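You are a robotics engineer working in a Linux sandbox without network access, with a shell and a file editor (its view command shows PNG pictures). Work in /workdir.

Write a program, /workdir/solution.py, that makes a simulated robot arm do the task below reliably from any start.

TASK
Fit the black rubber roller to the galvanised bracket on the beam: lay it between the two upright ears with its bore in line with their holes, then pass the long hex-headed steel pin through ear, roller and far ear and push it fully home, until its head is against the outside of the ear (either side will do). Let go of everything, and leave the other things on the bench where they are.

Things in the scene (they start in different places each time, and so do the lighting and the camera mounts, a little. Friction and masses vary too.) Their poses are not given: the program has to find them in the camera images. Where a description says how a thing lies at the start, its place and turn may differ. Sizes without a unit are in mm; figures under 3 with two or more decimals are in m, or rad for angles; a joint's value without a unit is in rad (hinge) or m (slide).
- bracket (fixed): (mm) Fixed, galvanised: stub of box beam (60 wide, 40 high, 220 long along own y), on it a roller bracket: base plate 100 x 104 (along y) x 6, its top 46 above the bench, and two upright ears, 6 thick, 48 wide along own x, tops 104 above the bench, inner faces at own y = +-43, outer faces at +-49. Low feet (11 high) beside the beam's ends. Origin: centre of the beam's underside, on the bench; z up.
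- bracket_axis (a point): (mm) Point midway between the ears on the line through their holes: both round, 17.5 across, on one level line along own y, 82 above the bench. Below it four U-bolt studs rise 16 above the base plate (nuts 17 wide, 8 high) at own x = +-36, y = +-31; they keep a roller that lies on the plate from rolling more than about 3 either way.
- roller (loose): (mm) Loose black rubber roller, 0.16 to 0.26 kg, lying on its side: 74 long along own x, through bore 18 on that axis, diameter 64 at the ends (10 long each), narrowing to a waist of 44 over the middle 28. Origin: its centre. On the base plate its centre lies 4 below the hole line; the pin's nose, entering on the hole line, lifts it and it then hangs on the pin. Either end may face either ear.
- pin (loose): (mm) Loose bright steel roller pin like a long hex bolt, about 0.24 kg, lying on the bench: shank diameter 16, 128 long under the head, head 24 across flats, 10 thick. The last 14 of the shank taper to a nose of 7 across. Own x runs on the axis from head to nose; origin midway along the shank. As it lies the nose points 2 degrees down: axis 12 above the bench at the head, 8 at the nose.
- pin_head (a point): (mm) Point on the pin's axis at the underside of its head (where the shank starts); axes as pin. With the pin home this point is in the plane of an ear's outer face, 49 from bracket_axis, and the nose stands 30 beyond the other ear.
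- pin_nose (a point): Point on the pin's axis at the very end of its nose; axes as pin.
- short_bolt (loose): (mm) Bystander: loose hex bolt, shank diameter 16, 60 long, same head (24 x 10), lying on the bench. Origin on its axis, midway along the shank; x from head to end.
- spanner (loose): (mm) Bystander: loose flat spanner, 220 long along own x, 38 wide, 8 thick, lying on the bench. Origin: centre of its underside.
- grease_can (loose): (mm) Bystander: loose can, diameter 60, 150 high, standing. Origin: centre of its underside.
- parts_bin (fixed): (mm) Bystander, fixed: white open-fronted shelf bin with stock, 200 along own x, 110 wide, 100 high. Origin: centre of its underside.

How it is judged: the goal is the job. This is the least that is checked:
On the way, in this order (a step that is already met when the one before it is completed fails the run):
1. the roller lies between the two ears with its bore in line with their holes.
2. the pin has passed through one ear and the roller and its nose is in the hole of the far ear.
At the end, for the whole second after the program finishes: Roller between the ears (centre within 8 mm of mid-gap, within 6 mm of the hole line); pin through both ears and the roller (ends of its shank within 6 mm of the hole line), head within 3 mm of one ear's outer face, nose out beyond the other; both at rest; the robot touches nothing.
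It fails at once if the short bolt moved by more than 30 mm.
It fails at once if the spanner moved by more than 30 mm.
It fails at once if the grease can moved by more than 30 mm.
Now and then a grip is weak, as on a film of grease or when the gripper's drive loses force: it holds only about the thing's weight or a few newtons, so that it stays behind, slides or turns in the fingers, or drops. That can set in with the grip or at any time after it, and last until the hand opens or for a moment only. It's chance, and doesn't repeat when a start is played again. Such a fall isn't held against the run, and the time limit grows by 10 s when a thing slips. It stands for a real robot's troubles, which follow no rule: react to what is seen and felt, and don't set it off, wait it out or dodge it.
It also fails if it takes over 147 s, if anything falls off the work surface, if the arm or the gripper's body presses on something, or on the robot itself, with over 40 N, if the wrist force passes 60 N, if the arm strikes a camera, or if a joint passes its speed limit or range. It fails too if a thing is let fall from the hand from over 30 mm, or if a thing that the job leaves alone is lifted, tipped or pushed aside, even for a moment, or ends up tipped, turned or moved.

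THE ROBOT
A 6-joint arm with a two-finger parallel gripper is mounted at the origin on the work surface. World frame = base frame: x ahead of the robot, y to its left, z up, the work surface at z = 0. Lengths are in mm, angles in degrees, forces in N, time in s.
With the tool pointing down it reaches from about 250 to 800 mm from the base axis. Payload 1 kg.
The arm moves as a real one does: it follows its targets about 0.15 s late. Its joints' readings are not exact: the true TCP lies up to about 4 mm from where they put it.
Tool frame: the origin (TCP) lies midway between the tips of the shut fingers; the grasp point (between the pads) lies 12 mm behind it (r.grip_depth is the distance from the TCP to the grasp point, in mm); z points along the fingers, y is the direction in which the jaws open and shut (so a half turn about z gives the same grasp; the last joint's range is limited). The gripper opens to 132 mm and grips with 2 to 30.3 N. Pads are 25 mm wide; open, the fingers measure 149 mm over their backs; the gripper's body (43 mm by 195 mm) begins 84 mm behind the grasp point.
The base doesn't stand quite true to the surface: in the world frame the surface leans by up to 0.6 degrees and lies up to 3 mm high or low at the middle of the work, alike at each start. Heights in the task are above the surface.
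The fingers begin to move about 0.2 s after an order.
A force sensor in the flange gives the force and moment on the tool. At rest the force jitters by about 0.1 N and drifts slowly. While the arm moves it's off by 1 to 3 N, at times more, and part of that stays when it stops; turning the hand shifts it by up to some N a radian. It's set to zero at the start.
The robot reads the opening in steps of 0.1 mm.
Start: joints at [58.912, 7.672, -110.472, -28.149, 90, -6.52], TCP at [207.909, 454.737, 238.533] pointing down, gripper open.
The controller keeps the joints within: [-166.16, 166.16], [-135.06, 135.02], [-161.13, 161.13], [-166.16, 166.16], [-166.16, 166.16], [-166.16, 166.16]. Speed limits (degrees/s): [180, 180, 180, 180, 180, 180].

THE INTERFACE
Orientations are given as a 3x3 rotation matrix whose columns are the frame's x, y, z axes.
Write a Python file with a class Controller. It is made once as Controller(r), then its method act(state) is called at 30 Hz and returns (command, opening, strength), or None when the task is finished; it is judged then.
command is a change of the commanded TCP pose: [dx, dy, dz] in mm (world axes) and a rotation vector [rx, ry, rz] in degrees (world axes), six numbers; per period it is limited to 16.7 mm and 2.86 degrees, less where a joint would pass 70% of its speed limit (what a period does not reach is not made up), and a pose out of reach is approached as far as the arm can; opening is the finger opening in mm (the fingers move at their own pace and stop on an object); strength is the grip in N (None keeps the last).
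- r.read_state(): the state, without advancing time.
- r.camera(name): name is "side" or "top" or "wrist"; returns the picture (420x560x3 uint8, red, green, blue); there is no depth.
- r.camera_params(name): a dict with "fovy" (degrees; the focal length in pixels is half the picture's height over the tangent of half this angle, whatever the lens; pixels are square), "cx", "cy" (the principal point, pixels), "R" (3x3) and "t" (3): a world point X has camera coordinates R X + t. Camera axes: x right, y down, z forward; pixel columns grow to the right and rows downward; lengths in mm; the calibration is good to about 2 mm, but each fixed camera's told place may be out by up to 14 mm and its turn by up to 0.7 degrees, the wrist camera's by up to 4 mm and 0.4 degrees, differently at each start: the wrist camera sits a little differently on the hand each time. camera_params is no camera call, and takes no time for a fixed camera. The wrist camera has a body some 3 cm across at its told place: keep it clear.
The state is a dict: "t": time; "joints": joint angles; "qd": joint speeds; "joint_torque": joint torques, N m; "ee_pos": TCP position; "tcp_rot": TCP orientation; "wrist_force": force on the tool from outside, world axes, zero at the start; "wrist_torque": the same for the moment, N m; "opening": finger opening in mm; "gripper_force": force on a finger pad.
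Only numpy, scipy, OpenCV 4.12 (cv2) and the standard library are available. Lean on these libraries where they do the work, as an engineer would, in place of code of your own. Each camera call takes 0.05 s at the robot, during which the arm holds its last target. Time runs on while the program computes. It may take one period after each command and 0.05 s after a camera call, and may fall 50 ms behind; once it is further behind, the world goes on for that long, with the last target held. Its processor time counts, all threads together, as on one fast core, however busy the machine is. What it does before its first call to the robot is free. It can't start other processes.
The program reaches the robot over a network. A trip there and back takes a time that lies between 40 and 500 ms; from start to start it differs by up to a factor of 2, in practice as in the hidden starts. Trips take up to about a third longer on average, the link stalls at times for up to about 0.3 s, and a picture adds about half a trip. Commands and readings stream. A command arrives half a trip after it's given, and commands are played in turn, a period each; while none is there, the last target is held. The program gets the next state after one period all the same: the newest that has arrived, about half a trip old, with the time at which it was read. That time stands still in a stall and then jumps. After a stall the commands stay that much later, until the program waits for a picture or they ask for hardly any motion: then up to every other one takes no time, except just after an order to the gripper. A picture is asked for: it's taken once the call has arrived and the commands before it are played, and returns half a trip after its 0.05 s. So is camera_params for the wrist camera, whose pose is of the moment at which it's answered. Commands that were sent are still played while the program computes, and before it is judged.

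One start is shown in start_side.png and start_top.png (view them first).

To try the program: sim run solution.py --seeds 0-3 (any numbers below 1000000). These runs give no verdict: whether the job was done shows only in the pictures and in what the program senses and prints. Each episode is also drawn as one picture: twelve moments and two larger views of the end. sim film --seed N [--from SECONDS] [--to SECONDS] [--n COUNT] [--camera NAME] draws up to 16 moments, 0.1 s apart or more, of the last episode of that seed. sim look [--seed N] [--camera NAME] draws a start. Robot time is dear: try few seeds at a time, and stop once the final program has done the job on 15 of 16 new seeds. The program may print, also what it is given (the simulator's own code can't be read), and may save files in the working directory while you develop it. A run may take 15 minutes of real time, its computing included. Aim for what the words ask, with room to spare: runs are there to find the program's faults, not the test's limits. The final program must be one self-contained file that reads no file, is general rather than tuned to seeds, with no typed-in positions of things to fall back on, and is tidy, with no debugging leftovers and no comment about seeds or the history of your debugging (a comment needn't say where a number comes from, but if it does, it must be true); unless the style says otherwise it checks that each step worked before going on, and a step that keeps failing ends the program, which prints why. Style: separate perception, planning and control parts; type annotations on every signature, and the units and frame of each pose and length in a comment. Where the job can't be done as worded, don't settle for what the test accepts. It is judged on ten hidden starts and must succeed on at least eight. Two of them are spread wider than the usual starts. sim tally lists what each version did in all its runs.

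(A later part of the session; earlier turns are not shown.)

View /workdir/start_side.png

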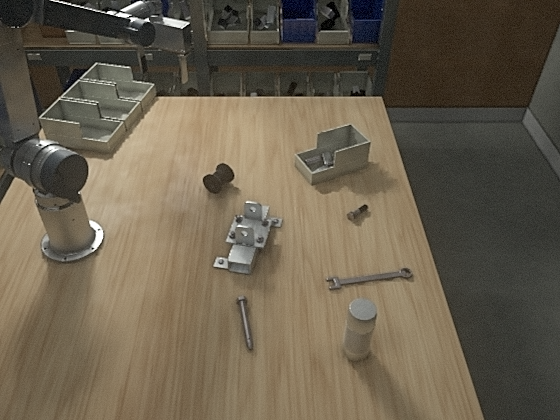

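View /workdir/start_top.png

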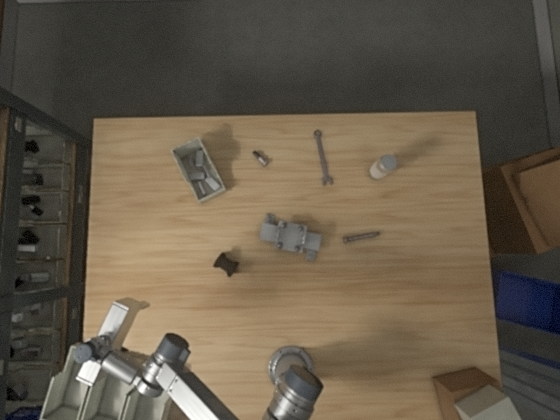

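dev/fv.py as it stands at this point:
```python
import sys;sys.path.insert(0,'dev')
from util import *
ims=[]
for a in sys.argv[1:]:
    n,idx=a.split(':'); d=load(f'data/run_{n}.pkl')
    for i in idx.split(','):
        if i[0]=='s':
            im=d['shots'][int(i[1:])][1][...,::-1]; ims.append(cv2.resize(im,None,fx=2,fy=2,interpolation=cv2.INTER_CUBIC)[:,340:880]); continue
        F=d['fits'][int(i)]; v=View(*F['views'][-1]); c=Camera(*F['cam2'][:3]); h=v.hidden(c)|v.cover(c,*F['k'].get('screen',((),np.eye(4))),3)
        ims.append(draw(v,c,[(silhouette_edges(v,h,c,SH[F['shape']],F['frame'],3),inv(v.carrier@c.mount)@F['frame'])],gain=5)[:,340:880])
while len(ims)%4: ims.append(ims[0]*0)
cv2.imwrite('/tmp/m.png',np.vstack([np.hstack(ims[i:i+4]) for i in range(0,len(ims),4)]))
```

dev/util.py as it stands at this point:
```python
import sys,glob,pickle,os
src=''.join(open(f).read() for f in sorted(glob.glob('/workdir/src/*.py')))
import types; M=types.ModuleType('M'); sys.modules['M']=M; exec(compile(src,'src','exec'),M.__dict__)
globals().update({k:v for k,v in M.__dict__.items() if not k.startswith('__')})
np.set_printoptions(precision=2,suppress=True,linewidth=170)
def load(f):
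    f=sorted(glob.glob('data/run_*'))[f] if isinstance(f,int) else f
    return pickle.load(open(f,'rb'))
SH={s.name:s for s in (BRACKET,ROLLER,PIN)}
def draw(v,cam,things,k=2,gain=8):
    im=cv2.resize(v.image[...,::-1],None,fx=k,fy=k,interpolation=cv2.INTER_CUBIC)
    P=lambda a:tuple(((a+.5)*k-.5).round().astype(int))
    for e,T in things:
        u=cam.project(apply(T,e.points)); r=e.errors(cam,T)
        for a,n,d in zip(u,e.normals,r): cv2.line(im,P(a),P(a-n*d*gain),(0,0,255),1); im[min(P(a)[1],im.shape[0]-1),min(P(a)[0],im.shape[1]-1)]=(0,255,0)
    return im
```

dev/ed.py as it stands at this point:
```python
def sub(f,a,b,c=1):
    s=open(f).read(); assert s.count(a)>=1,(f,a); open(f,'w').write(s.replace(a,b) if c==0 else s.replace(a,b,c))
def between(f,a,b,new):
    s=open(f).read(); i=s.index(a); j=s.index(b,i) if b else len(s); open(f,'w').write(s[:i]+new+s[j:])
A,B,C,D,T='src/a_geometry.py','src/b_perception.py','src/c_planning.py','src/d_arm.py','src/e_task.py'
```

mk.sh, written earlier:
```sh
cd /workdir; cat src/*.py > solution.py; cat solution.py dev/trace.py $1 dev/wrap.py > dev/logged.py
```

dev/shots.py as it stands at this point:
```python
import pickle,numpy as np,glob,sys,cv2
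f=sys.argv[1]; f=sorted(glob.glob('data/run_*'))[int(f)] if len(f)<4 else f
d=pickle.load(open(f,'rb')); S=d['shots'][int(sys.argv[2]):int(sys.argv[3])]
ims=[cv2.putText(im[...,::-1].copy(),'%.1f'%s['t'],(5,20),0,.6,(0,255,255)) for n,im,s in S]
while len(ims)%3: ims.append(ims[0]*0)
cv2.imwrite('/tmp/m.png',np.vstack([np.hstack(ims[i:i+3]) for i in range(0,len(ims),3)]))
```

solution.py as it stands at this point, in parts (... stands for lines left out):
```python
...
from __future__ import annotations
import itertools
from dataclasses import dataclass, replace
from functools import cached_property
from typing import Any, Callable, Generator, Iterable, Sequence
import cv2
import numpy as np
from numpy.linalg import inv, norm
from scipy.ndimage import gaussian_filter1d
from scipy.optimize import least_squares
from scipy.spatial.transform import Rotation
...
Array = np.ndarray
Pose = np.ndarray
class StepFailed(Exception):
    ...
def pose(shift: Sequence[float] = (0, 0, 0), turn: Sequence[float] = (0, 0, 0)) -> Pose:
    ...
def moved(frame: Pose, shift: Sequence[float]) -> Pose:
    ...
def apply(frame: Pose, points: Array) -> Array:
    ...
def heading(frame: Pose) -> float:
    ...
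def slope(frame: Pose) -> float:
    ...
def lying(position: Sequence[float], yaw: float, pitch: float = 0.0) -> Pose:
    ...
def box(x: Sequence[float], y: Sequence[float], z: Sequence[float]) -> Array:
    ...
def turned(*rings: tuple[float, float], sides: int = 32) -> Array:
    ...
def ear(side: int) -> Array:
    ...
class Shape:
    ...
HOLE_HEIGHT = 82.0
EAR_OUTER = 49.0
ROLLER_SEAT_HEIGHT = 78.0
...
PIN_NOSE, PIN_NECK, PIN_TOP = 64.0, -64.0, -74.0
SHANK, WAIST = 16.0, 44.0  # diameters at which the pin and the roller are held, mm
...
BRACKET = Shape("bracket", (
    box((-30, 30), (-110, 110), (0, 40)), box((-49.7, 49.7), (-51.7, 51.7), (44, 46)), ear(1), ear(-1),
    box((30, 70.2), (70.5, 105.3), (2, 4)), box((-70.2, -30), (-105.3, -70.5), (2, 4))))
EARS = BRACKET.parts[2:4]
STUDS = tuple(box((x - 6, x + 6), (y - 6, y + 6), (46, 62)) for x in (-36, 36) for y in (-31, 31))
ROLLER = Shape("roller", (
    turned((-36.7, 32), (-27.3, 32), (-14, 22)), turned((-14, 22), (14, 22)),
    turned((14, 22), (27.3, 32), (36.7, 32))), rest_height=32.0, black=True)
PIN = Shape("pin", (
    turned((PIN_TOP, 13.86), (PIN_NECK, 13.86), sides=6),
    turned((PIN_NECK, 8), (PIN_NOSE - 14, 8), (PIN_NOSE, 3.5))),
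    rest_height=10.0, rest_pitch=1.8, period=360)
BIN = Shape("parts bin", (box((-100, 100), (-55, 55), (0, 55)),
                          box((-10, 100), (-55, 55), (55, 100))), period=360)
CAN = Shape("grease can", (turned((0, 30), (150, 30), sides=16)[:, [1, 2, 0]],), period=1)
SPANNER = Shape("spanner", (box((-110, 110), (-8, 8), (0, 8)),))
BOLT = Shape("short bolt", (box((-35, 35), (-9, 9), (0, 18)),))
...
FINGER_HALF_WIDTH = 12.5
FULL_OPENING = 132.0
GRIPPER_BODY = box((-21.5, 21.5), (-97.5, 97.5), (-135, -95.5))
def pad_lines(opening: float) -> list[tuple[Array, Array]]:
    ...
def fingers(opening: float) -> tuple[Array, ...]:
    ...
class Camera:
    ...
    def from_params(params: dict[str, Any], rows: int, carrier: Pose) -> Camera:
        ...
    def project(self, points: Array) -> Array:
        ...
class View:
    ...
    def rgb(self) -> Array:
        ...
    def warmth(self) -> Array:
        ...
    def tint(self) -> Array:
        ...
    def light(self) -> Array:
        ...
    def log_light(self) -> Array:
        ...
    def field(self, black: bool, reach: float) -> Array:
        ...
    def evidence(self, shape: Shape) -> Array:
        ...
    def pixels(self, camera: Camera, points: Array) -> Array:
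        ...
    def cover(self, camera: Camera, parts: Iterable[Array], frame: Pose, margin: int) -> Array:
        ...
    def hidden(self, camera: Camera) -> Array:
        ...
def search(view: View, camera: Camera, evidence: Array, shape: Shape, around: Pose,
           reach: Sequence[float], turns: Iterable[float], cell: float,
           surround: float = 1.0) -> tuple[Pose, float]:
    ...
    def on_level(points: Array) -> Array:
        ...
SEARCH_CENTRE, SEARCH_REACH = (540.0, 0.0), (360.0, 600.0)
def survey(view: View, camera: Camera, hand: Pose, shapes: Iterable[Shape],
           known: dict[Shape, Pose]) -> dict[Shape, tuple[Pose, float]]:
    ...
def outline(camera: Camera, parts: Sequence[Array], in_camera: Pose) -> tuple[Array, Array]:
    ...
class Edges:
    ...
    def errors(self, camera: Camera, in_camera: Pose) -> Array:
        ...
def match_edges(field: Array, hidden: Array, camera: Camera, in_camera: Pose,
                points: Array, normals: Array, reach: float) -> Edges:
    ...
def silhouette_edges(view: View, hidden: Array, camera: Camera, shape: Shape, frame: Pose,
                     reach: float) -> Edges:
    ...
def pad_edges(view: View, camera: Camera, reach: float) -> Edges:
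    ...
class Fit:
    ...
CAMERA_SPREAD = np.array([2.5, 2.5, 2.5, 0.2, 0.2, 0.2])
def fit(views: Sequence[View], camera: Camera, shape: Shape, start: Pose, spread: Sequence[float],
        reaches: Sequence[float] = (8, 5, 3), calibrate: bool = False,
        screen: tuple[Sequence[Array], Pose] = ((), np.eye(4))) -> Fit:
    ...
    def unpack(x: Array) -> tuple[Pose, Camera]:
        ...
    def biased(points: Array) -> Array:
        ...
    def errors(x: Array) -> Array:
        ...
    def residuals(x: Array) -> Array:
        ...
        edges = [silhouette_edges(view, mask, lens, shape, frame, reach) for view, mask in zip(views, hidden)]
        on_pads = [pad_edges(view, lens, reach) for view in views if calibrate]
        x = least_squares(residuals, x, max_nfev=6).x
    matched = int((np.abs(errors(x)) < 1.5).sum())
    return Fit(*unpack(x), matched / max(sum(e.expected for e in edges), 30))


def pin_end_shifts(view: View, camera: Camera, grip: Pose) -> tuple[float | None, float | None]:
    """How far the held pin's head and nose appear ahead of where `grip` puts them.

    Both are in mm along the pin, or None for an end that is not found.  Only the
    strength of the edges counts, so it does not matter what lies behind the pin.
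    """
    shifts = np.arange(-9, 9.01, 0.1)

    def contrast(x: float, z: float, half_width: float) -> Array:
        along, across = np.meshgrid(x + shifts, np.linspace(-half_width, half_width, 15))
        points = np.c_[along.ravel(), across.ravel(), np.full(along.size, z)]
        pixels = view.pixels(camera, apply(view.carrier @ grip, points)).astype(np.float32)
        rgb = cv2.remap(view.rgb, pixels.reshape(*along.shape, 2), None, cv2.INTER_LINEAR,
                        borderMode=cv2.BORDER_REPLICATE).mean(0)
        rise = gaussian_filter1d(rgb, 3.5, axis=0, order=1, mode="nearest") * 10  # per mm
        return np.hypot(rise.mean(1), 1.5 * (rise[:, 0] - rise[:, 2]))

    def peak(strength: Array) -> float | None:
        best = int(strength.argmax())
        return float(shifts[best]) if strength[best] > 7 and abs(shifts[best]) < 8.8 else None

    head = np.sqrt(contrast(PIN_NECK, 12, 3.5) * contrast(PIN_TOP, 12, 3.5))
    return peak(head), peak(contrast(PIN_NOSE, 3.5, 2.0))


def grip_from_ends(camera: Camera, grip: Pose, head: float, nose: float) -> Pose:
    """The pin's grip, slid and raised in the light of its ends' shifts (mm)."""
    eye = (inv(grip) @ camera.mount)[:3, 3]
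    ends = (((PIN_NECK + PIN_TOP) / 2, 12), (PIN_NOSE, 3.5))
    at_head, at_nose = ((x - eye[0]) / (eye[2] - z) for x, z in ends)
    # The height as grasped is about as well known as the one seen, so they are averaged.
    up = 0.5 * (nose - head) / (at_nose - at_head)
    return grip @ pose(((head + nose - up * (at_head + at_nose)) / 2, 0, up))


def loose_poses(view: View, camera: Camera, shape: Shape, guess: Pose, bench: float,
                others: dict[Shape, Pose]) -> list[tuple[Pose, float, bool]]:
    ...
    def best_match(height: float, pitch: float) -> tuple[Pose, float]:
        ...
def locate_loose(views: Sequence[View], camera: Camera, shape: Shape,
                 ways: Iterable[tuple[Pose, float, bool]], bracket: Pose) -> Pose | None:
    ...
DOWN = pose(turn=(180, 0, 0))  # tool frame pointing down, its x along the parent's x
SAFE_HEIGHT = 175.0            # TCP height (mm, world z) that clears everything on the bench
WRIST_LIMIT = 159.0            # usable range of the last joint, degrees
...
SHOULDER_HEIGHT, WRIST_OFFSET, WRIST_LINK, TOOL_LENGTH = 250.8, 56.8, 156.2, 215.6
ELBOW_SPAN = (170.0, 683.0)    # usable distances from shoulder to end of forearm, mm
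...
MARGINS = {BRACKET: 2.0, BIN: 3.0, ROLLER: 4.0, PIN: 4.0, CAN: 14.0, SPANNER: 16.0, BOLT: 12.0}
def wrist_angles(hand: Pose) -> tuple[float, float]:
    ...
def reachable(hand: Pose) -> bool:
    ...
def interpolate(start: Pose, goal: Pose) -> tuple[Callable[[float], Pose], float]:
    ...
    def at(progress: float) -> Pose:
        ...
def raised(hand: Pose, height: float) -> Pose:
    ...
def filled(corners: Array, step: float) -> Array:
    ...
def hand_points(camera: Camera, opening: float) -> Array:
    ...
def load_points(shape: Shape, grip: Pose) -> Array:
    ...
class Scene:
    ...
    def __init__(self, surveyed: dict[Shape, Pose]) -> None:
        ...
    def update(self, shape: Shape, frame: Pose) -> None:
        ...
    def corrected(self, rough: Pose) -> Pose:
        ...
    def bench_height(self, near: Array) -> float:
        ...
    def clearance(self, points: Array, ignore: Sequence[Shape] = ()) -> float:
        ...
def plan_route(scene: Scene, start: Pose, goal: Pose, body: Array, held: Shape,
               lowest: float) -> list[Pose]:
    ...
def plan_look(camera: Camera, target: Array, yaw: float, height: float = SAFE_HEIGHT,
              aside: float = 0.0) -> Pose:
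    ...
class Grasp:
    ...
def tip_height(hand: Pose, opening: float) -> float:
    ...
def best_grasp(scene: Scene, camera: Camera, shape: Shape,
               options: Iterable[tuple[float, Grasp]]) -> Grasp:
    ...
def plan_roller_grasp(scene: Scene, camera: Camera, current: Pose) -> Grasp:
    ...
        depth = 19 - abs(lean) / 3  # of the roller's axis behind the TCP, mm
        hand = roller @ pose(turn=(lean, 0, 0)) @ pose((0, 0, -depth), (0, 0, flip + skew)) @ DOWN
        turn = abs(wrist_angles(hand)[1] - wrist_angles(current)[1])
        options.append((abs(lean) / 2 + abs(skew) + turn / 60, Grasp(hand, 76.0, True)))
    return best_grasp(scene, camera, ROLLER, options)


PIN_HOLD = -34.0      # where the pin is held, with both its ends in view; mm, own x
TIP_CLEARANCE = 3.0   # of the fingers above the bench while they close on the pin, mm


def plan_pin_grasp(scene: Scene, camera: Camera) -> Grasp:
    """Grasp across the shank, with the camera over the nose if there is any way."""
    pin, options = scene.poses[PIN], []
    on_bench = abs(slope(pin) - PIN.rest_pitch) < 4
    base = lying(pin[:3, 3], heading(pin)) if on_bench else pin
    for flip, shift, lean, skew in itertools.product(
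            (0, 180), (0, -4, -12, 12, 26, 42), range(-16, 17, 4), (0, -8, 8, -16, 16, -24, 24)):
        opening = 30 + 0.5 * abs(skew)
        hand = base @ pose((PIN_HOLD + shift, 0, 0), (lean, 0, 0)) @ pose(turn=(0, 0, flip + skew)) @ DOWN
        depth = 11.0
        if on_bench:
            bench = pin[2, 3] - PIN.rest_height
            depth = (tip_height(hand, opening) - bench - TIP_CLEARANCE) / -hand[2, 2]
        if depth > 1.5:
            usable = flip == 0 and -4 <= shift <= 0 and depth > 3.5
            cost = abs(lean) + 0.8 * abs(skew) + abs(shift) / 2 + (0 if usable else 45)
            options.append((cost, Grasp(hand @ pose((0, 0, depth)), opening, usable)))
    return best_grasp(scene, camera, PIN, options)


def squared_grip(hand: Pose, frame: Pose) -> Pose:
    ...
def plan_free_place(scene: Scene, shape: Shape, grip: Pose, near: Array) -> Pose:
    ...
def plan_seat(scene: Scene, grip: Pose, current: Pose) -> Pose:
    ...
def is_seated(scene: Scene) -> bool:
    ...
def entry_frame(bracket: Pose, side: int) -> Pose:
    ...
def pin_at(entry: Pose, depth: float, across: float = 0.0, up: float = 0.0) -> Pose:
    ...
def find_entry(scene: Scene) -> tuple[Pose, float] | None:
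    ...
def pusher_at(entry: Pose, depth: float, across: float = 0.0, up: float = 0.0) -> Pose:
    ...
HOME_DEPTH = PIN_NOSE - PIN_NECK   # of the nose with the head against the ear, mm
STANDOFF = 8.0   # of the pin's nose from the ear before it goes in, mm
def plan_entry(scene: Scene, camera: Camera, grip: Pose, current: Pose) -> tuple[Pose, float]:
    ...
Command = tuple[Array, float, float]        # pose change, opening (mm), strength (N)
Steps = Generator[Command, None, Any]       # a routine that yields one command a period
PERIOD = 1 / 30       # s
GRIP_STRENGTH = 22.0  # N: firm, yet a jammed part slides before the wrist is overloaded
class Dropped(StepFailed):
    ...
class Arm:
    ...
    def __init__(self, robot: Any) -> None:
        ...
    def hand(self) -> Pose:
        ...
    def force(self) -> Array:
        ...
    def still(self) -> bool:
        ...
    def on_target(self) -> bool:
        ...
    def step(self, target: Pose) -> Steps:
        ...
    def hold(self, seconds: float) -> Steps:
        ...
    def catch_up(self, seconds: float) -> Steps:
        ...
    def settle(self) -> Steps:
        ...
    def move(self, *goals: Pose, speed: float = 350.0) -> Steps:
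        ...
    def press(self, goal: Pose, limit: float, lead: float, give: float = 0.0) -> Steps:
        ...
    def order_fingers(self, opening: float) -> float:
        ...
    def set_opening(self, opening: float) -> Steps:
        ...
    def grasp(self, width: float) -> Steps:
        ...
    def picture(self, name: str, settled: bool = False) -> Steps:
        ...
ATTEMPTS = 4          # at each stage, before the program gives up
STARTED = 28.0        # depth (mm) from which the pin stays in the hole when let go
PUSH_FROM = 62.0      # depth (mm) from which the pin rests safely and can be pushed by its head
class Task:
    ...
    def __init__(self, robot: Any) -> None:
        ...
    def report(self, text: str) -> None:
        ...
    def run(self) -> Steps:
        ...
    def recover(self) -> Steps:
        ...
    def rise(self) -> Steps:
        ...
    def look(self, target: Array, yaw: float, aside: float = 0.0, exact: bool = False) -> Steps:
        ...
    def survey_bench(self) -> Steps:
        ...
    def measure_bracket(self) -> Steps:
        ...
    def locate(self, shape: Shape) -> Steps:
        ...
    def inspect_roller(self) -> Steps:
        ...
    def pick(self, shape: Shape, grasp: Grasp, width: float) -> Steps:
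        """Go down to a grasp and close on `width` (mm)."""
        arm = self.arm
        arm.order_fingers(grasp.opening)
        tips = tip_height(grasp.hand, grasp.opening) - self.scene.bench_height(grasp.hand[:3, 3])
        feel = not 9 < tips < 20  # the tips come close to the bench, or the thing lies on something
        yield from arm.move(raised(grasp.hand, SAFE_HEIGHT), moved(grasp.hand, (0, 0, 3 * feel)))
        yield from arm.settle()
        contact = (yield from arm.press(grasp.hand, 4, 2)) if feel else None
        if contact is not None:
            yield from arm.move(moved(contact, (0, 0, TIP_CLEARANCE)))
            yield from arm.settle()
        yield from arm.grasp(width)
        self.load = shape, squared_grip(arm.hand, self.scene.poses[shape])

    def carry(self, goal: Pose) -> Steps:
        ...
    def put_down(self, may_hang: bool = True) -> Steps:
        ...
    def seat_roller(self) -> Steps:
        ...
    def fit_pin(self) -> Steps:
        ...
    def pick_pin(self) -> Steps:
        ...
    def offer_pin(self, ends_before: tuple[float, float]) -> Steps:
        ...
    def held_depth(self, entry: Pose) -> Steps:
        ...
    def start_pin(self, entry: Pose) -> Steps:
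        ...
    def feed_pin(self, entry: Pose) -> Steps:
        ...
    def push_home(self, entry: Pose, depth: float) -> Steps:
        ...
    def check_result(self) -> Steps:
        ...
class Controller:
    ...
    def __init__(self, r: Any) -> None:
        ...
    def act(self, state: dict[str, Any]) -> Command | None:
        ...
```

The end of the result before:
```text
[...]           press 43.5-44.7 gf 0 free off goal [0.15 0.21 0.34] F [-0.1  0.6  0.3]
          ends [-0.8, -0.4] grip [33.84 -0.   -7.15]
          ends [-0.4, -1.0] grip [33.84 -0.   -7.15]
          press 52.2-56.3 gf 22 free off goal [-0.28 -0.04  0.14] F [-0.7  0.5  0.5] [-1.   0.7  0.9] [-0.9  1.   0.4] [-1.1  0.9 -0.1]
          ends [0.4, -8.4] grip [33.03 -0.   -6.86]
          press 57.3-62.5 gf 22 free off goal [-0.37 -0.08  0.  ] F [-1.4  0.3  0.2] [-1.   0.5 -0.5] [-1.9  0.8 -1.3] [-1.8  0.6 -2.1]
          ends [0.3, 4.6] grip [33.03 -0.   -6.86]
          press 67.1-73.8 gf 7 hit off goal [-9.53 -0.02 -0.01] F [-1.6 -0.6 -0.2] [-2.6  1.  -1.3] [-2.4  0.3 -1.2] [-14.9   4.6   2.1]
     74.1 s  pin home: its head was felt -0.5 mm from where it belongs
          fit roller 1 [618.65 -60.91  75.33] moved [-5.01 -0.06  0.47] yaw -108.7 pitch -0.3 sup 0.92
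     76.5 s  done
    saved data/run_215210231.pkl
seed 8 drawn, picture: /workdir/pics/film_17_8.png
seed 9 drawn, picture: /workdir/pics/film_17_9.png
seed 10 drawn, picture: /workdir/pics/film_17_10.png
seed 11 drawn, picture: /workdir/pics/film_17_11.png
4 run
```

```bash
cd /workdir; rm /tmp/m.png; python3 dev/fv.py 215227220:s10,s13,s14,4; cat > dev/t17.py <<'E'
import sys;sys.path.insert(0,'dev')
from util import *
d=load('data/run_215227220.pkl'); c=Camera(*d['fits'][0]['cam2'][:3]); grip=DOWN@lying((34.45,0,6.4),0,1.8); v=View(d['shots'][10][1],np.eye(4),15.3)
sh=np.arange(-12,9,.5); X,Y=np.meshgrid(64+sh,np.linspace(-2,2,15)); px=v.pixels(c,apply(grip,np.c_[X.ravel(),Y.ravel(),0*X.ravel()+3.5])).astype(np.float32)
rgb=cv2.remap(v.rgb,px.reshape(*X.shape,2),None,cv2.INTER_LINEAR).mean(0); print(np.c_[sh,rgb.mean(1),rgb[:,0]-rgb[:,2]].T.round(0))
E
python3 dev/t17.py
```

View /tmp/m.png

View /workdir/pics/film_17_9.png

```text
[[-12. -12. -11. -10. -10. -10.  -9.  -8.  -8.  -8.  -7.  -6.  -6.  -6.  -5.  -4.  -4.  -4.  -3.  -2.  -2.  -2.  -1.  -0.   0.   0.   1.   2.   2.   2.   3.   4.   4.
    4.   5.   6.   6.   6.   7.   8.   8.   8.]
 [142. 136. 106.  86. 129. 169. 151. 116. 110. 109. 106. 101. 103. 105. 100. 100. 100. 100.  99.  90.  87.  92.  90.  88.  87.  83.  87.  87.  88.  83.  76.  94. 110.
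  109. 108. 108. 110. 113. 114. 115. 117.   0.]
 [-10.  -9.  -8.  -8.  -9.  -9. -10.  -9.  -8.  -7.  -7.  -6.  -6.  -6.  -5.  -5.  -5.  -5.  -4.  -3.  -2.  -2.  -1.  -0.   1.   2.   3.   4.   6.  10.  16.  24.  31.
   35.  36.  37.  37.  37.  36.  36.  36.   0.]]
```

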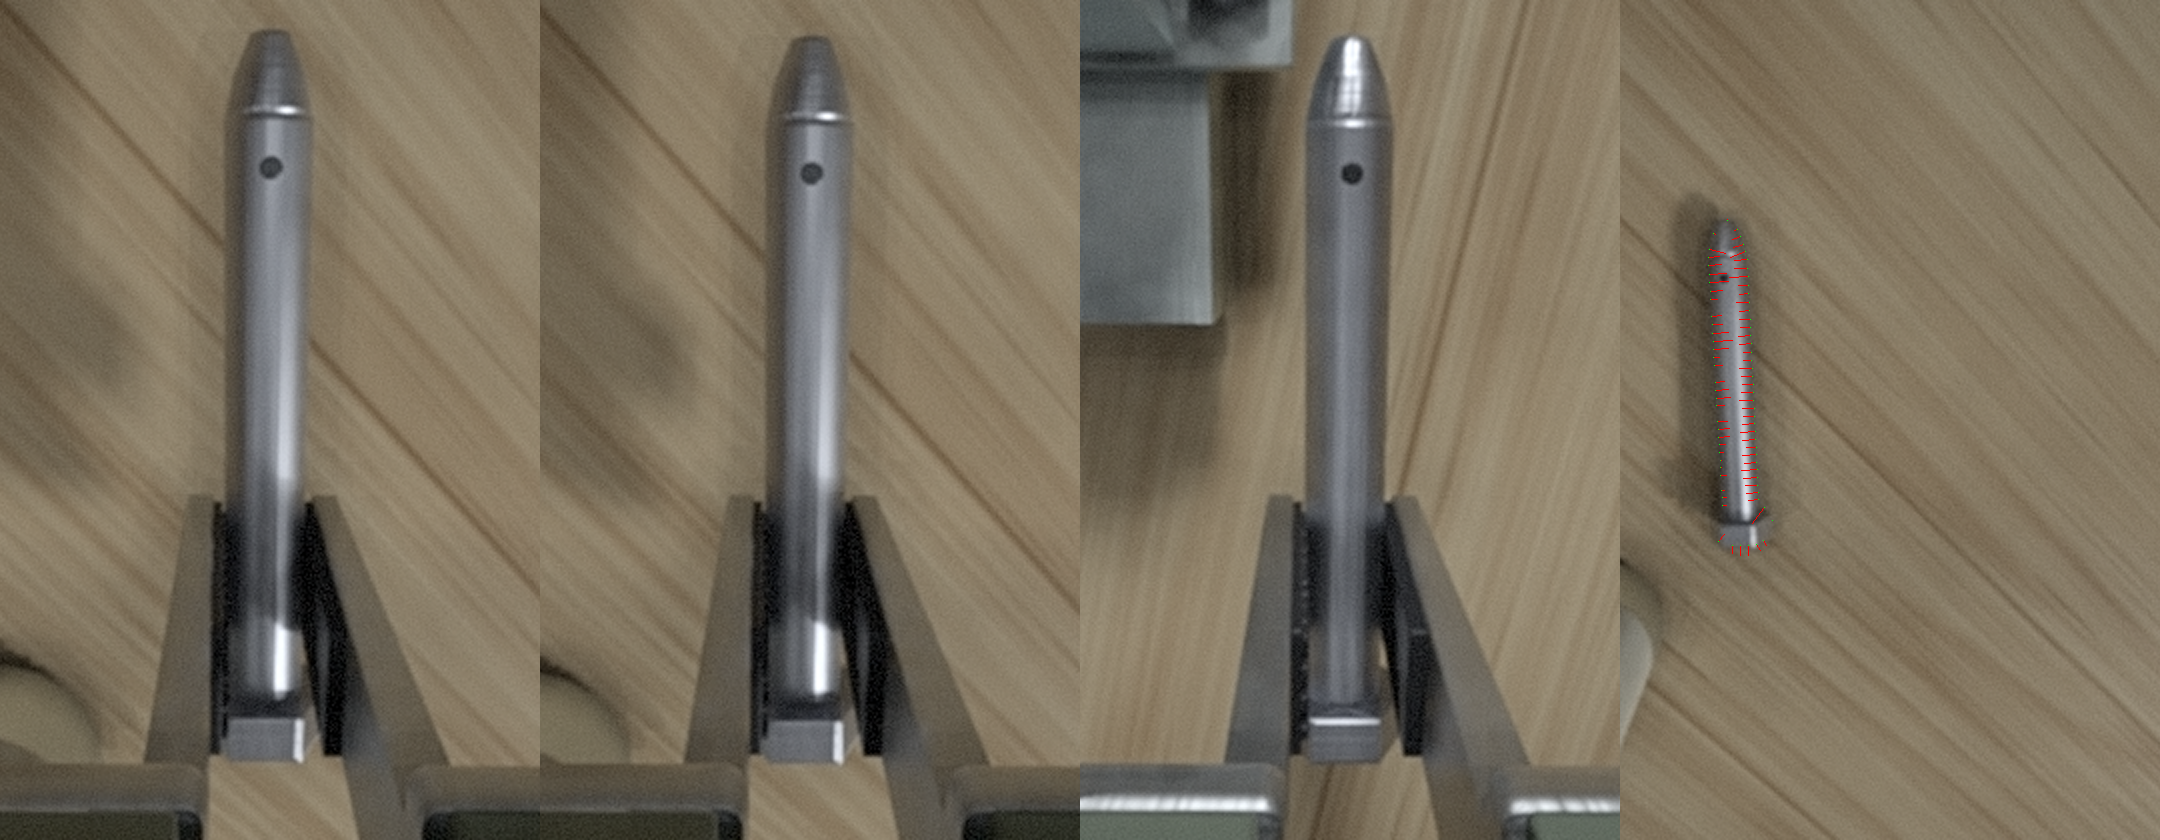

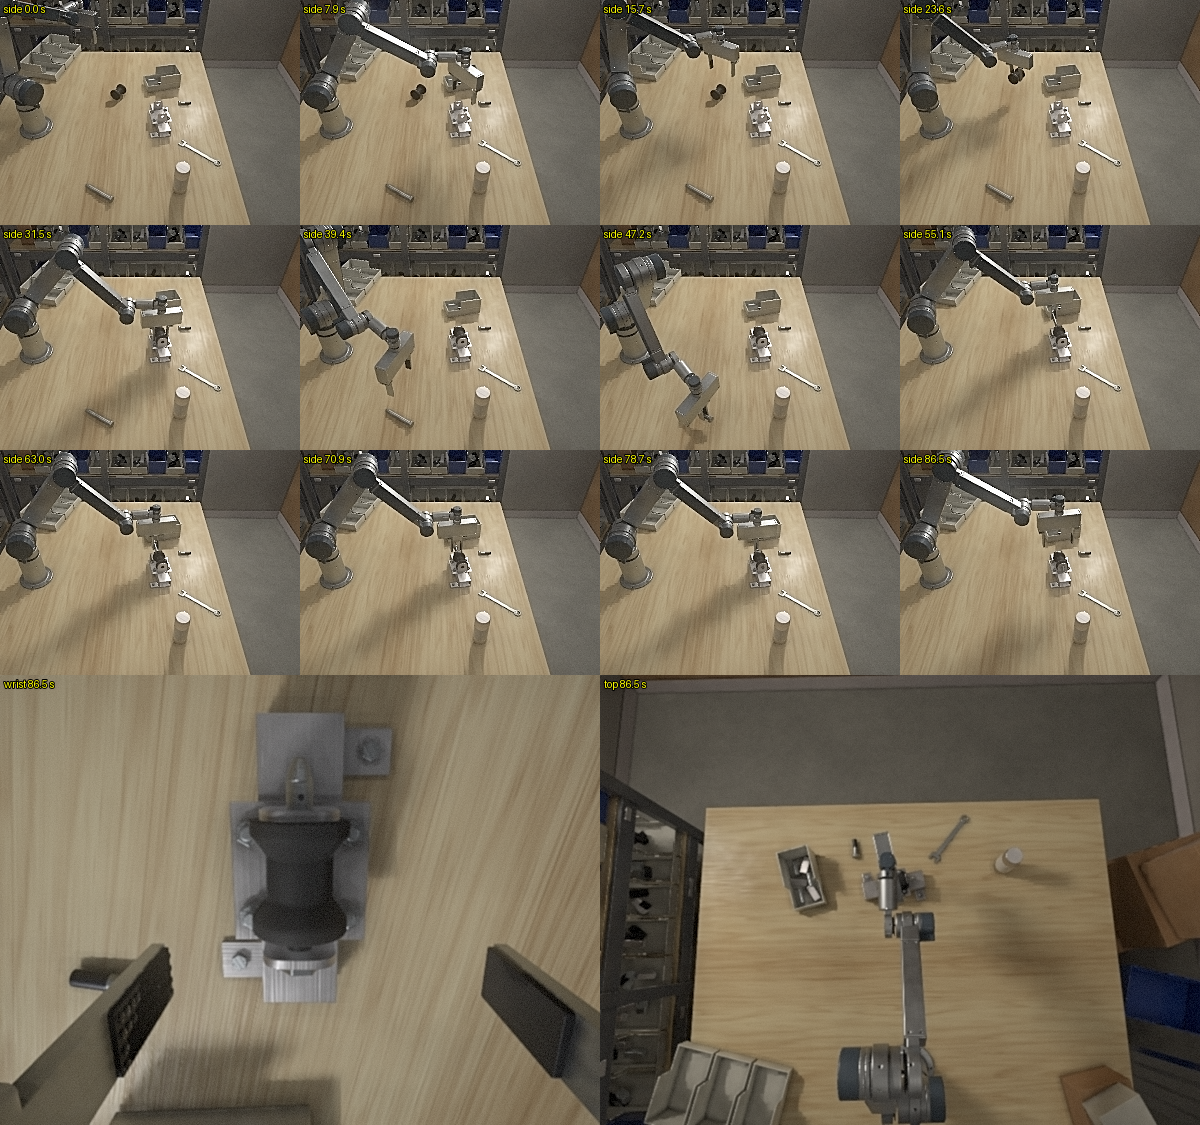

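```bash
cd /workdir; python3 - <<'E'
import sys;sys.path.insert(0,'dev')
from ed import *
between(B,'    Both are in mm along the pin','def grip_from_ends(','''    Both are in mm along the pin, or None for an end that is not found.  The head is
    found by its two edges, whatever lies behind it; the nose, as grey against wood.
    """
    shifts = np.arange(-9, 9.01, 0.1)

    def rises(x: float, z: float, half_width: float) -> tuple[Array, Array]:
        """Rise of brightness and of warmth per mm, along a strip of the pin about own `x`."""
        along, across = np.meshgrid(x + shifts, np.linspace(-half_width, half_width, 15))
        points = np.c_[along.ravel(), across.ravel(), np.full(along.size, z)]
        pixels = view.pixels(camera, apply(view.carrier @ grip, points)).astype(np.float32)
        rgb = cv2.remap(view.rgb, pixels.reshape(*along.shape, 2), None, cv2.INTER_LINEAR,
                        borderMode=cv2.BORDER_REPLICATE).mean(0)
        rise = gaussian_filter1d(rgb, 3.5, axis=0, order=1, mode="nearest") * 10
        return rise.mean(1), rise[:, 0] - rise[:, 2]

    def peak(strength: Array, least: float) -> float | None:
        best = int(strength.argmax())
        return float(shifts[best]) if strength[best] > least and abs(shifts[best]) < 8.8 else None

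    neck, top = (np.hypot(light, 1.5 * warmth)
                 for light, warmth in (rises(x, 12, 3.5) for x in (PIN_NECK, PIN_TOP)))
    return peak(np.sqrt(neck * top), 7), peak(rises(PIN_NOSE, 3.5, 2.0)[1], 4)


''')
sub(C,"PIN_HOLD = -34.0","PIN_HOLD = -32.5");sub(C,"(0, -4, -12, 12, 26, 42)","(0, -12, 12, 26, 42)");sub(C,"-4 <= shift <= 0","shift == 0")
sub(T,"arm.press(grasp.hand, 4, 2)","arm.press(grasp.hand, 4, 1.6)")
E
cat > dev/t18.py <<'E'
import sys;sys.path.insert(0,'dev')
from util import *
# every in-hand pin picture so far: ends found and their edge strengths
src2=src.replace("return peak(np.sqrt(neck * top), 7), peak(rises(PIN_NOSE, 3.5, 2.0)[1], 4)","h=np.sqrt(neck*top);n=rises(PIN_NOSE, 3.5, 2.0)[1];return np.array([shifts[h.argmax()],h.max(),h[abs(shifts-shifts[h.argmax()])>2].max(),shifts[n.argmax()],n.max()])")
exec(src2[src2.index('def pin_end_shifts'):src2.index('def grip_from_ends')])
for f in sorted(glob.glob('data/run_*'))[5:]:
    d=load(f); c=Camera(*d['fits'][0]['cam2'][:3]); g=30 if f<'data/run_2149' else 34
    print(f[-13:],*[pin_end_shifts(View(im,np.eye(4),15.3),c,DOWN@lying((g,0,7),0,1.8)).round(1) for n,im,s in d['shots'] if n=='wrist' and 14<s['opening']<17])
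E
python3 dev/t18.py
cat > dev/inj.py <<'E'


_st={'i':0,'t0':None,'on':None,'phase':None}
def _wrap(name):
    f0=getattr(Task,name)
    def f(s,*a,**k):
        _st['phase']=name; _st['t0']=None
        return (yield from f0(s,*a,**k))
    setattr(Task,name,f)
for _n in ('carry','start_pin','feed_pin','pick','locate'): _wrap(_n)
def _inject(s,st,c):
    arm=s.task.arm
    if _st['on']:
        kind,n=_st['on']; _st['on']=(kind,n+1)
        if kind=='drop':
            if n>9: _st['on']=None
            return c[0],arm.state['opening']*0+_st['w']+26,c[2]
        if c[1]>5 or (kind=='blip' and n>8): _st['on']=None; return c
        return c[0],c[1],2.0
    if _st['i']<len(PLAN) and s.task.load is not None and arm.held_width:
        shape,phase,ticks,kind=PLAN[_st['i']]
        if s.task.load[0].name==shape and _st['phase']==phase:
            _st['t0']=(_st['t0'] or 0)+1
            if _st['t0']>ticks: _st['i']+=1; _st['t0']=None; _st['on']=(kind,0); _st['w']=arm.held_width; print('   INJECT',kind,shape,phase,round(st['t'],1))
    return c
E
run(){ (cat dev/inj.py; echo "PLAN=$2") > /tmp/inj_$1.py; sh dev/mk.sh /tmp/inj_$1.py; cp dev/logged.py dev/fault_$1.py; sim run dev/fault_$1.py --seeds $1; }
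run 12 "[('roller','carry',55,'drop'),('pin','feed_pin',10,'weak')]"; run 13 "[('roller','carry',95,'drop'),('pin','carry',25,'weak')]"
```

```text
214689004.pkl
214714311.pkl [ 1.  34.6 10.5  1.1 12.9] [ 0.9 70.5 28.3  0.8 15.8] [-1.  33.3  8.4 -2.5 12.5] [-1.  67.4 23.5 -2.5 16.1] [-1.3 67.  26.4 -7.   1.5]
214717451.pkl [ 1.  95.4 18.   1.3  6.9] [ 0.9 42.8  6.5  1.3 17.3] [-0.8 42.9  9.1  0.3 11.6] [-0.8 42.4  9.4  0.2 17.8] [-1.2 44.7 12.   2.1  0.5]
214953143.pkl [ 0.8 42.2  8.  -0.8 18.6] [ 0.8 37.6 12.  -0.9 19.3] [ 0.8 38.4 11.5  7.1  0.4] [ 0.5 36.6 13.   3.6  0.5]
214969057.pkl [-2.8 29.8  6.7 -5.1  8.2] [-2.2 48.4 24.5 -5.1 21.2] [-1.8 34.9 11.3 -0.   0.4] [-2.5 57.2 32.  -2.5  0.2]
214971659.pkl [ 0.9 42.4 10.1  2.1  8.5] [ 0.9 43.4  9.3  2.  15.9] [ 0.7 33.1 11.  -0.1  0.7] [ 0.4 50.4 12.2  2.2  0.4]
214999299.pkl [ 0.9 26.4  6.3 -0.2 15.2] [ 0.7 37.8  6.1 -0.2 17.6] [ 1.  34.8 12.2 -2.5  1.5] [ 1.1 34.5 11.7 -2.3  1.2] [ 1.2 35.6 12.8  2.7  0.6] [-0.  30.4  8.3  0.5 17.8] [-0.7 37.3  7.3  0.5 19.5] [-0.7 36.3  6.3 -8.7  1.1] [-0.8 41.9 11.2  4.5  1.2]
215210231.pkl [-1.1 31.   9.3 -0.7 14.9] [-0.6 34.3  9.7 -0.5 19.3] [-0.4 40.3 17.6 -8.5  0.3] [-0.6 41.5 19.  -7.6  0.5]
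215217067.pkl [-2.7 31.8  5.6 -2.8 16.5] [-2.5 42.4  7.4 -2.7 17.3] [-2.6 44.1  7.2 -0.1  0.6] [-3.1 48.6  7.5 -2.   0.6]
215219223.pkl [-0.5 32.8  5.2 -0.7 12.6] [-0.5 35.3  4.8 -0.7 12.6] [-0.6 30.1  5.6  2.5  0.6] [-0.8 39.4  8.   1.7  0.6]
215227220.pkl [ 2.2 40.5 11.   3.7 15.2] [ 1.7 39.7  9.8  2.7 16.3] [ 2.3 49.5 22.6  2.8 22. ] [ 2.2 51.5 22.2  8.   0.4] [ 1.9 54.6 25.5  3.7  0.8]
seed 12: ran (90.43 s, 0.78 s of it while the program computed)
  peaks (forces smoothed over 0.04 s; joint_speed as a share of its limit): {'wrist_N': 24.41, 'joint_speed': 0.48}
  printed:
          fit bracket 3 [444.29  79.23  -3.9 ] moved [ 0.53  0.9  -3.9 ] yaw 167.5 pitch -0.4 sup 1.00
          fit roller 2 [ 582.79 -393.96   29.88] moved [ 0.37 -0.98  1.77] yaw 85.8 pitch 0.0 sup 0.98
       INJECT drop roller carry 20.9
     22.1 s  seating the roller failed: it slipped out of the fingers
          fit roller 2 [ 500.97 -259.62   29.11] moved [-0.6  -1.05 -0.45] yaw 79.2 pitch -0.0 sup 1.00
          fit roller 1 [444.31  77.76 142.66] moved [-1.71  0.17  0.56] yaw 77.5 pitch -0.1 sup 0.78
          press 45.0-46.4 gf 23 hit off goal [-0.02 -0.06  3.96] F [-2.5  2.6  5.8]
          fit roller 1 [445.03  80.93  72.84] moved [-1.4  -0.2  -1.26] yaw -102.5 pitch 0.2 sup 0.95
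     49.4 s  roller seated
          fit pin 2 [517.49 300.06   4.8 ] moved [-0.71 -0.2  -1.53] yaw 34.4 pitch 1.9 sup 0.78
          press 55.8-56.9 gf 0 free off goal [-0.01  0.09  0.35] F [0.  0.6 0.3]
          ends [1.1, -0.7] grip [32.41 -0.   -7.33]
          ends [0.4, -0.8] grip [32.41 -0.   -7.33]
          press 65.4-68.9 gf 22 free off goal [-0.27  0.26 -0.14] F [-0.3  0.6 -0.4] [-1.6  2.7  1.1] [-1.6  4.7  1.7] [-1.5  4.9  1.9]
          ends [0.5, None] grip [32.01 -0.   -6.73]
       INJECT weak pin feed_pin 70.3
          press 70.0-75.2 gf 2 free off goal [-0.26  0.45  0.01] F [-1.2  0.8  0.5] [-1.7  1.4  1.2] [-2.9  2.   3.9] [-2.3  3.   4.7]
          ends [-0.1, None] grip [32.01 -0.   -6.73]
          press 79.7-86.2 gf 8 hit off goal [-7.74 -0.24  0.78] F [-1.6  0.1  0.3] [-3.4 -0.2 -2.6] [-2.9 -1.3 -0.2] [-16.2   1.2  -5.3]
     86.5 s  pin home: its head was felt +1.3 mm from where it belongs
          fit roller 1 [443.8   74.    74.15] moved [5.65 0.09 0.02] yaw -102.6 pitch -0.6 sup 0.89
     88.9 s  done
    saved data/run_215356902.pkl
seed 12 drawn, picture: /workdir/pics/film_18_12.png
1 run
seed 13: stopped at 26.59 s: the force at the wrist passed 60 N (26.59 s, 0.42 s of it while the program computed)
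  peaks (forces smoothed over 0.04 s; joint_speed as a share of its limit): {'wrist_N': 61.45, 'joint_speed': 0.43}
  printed:
          fit bracket 3 [512.53   1.51  -3.45] moved [ 3.83  1.17 -3.45] yaw 170.9 pitch -0.3 sup 0.99
          fit roller 2 [ 577.98 -312.31   30.73] moved [ 1.31 -1.14  2.18] yaw 116.6 pitch -0.0 sup 0.98
       INJECT drop roller carry 24.0
          fit roller 1 [515.22   0.68 144.85] moved [-0.73 -2.05  2.08] yaw 80.9 pitch 0.2 sup 0.08
     26.2 s  seating the roller failed: it slipped out of the fingers
seed 13 drawn, picture: /workdir/pics/film_19_13.png
1 run
```

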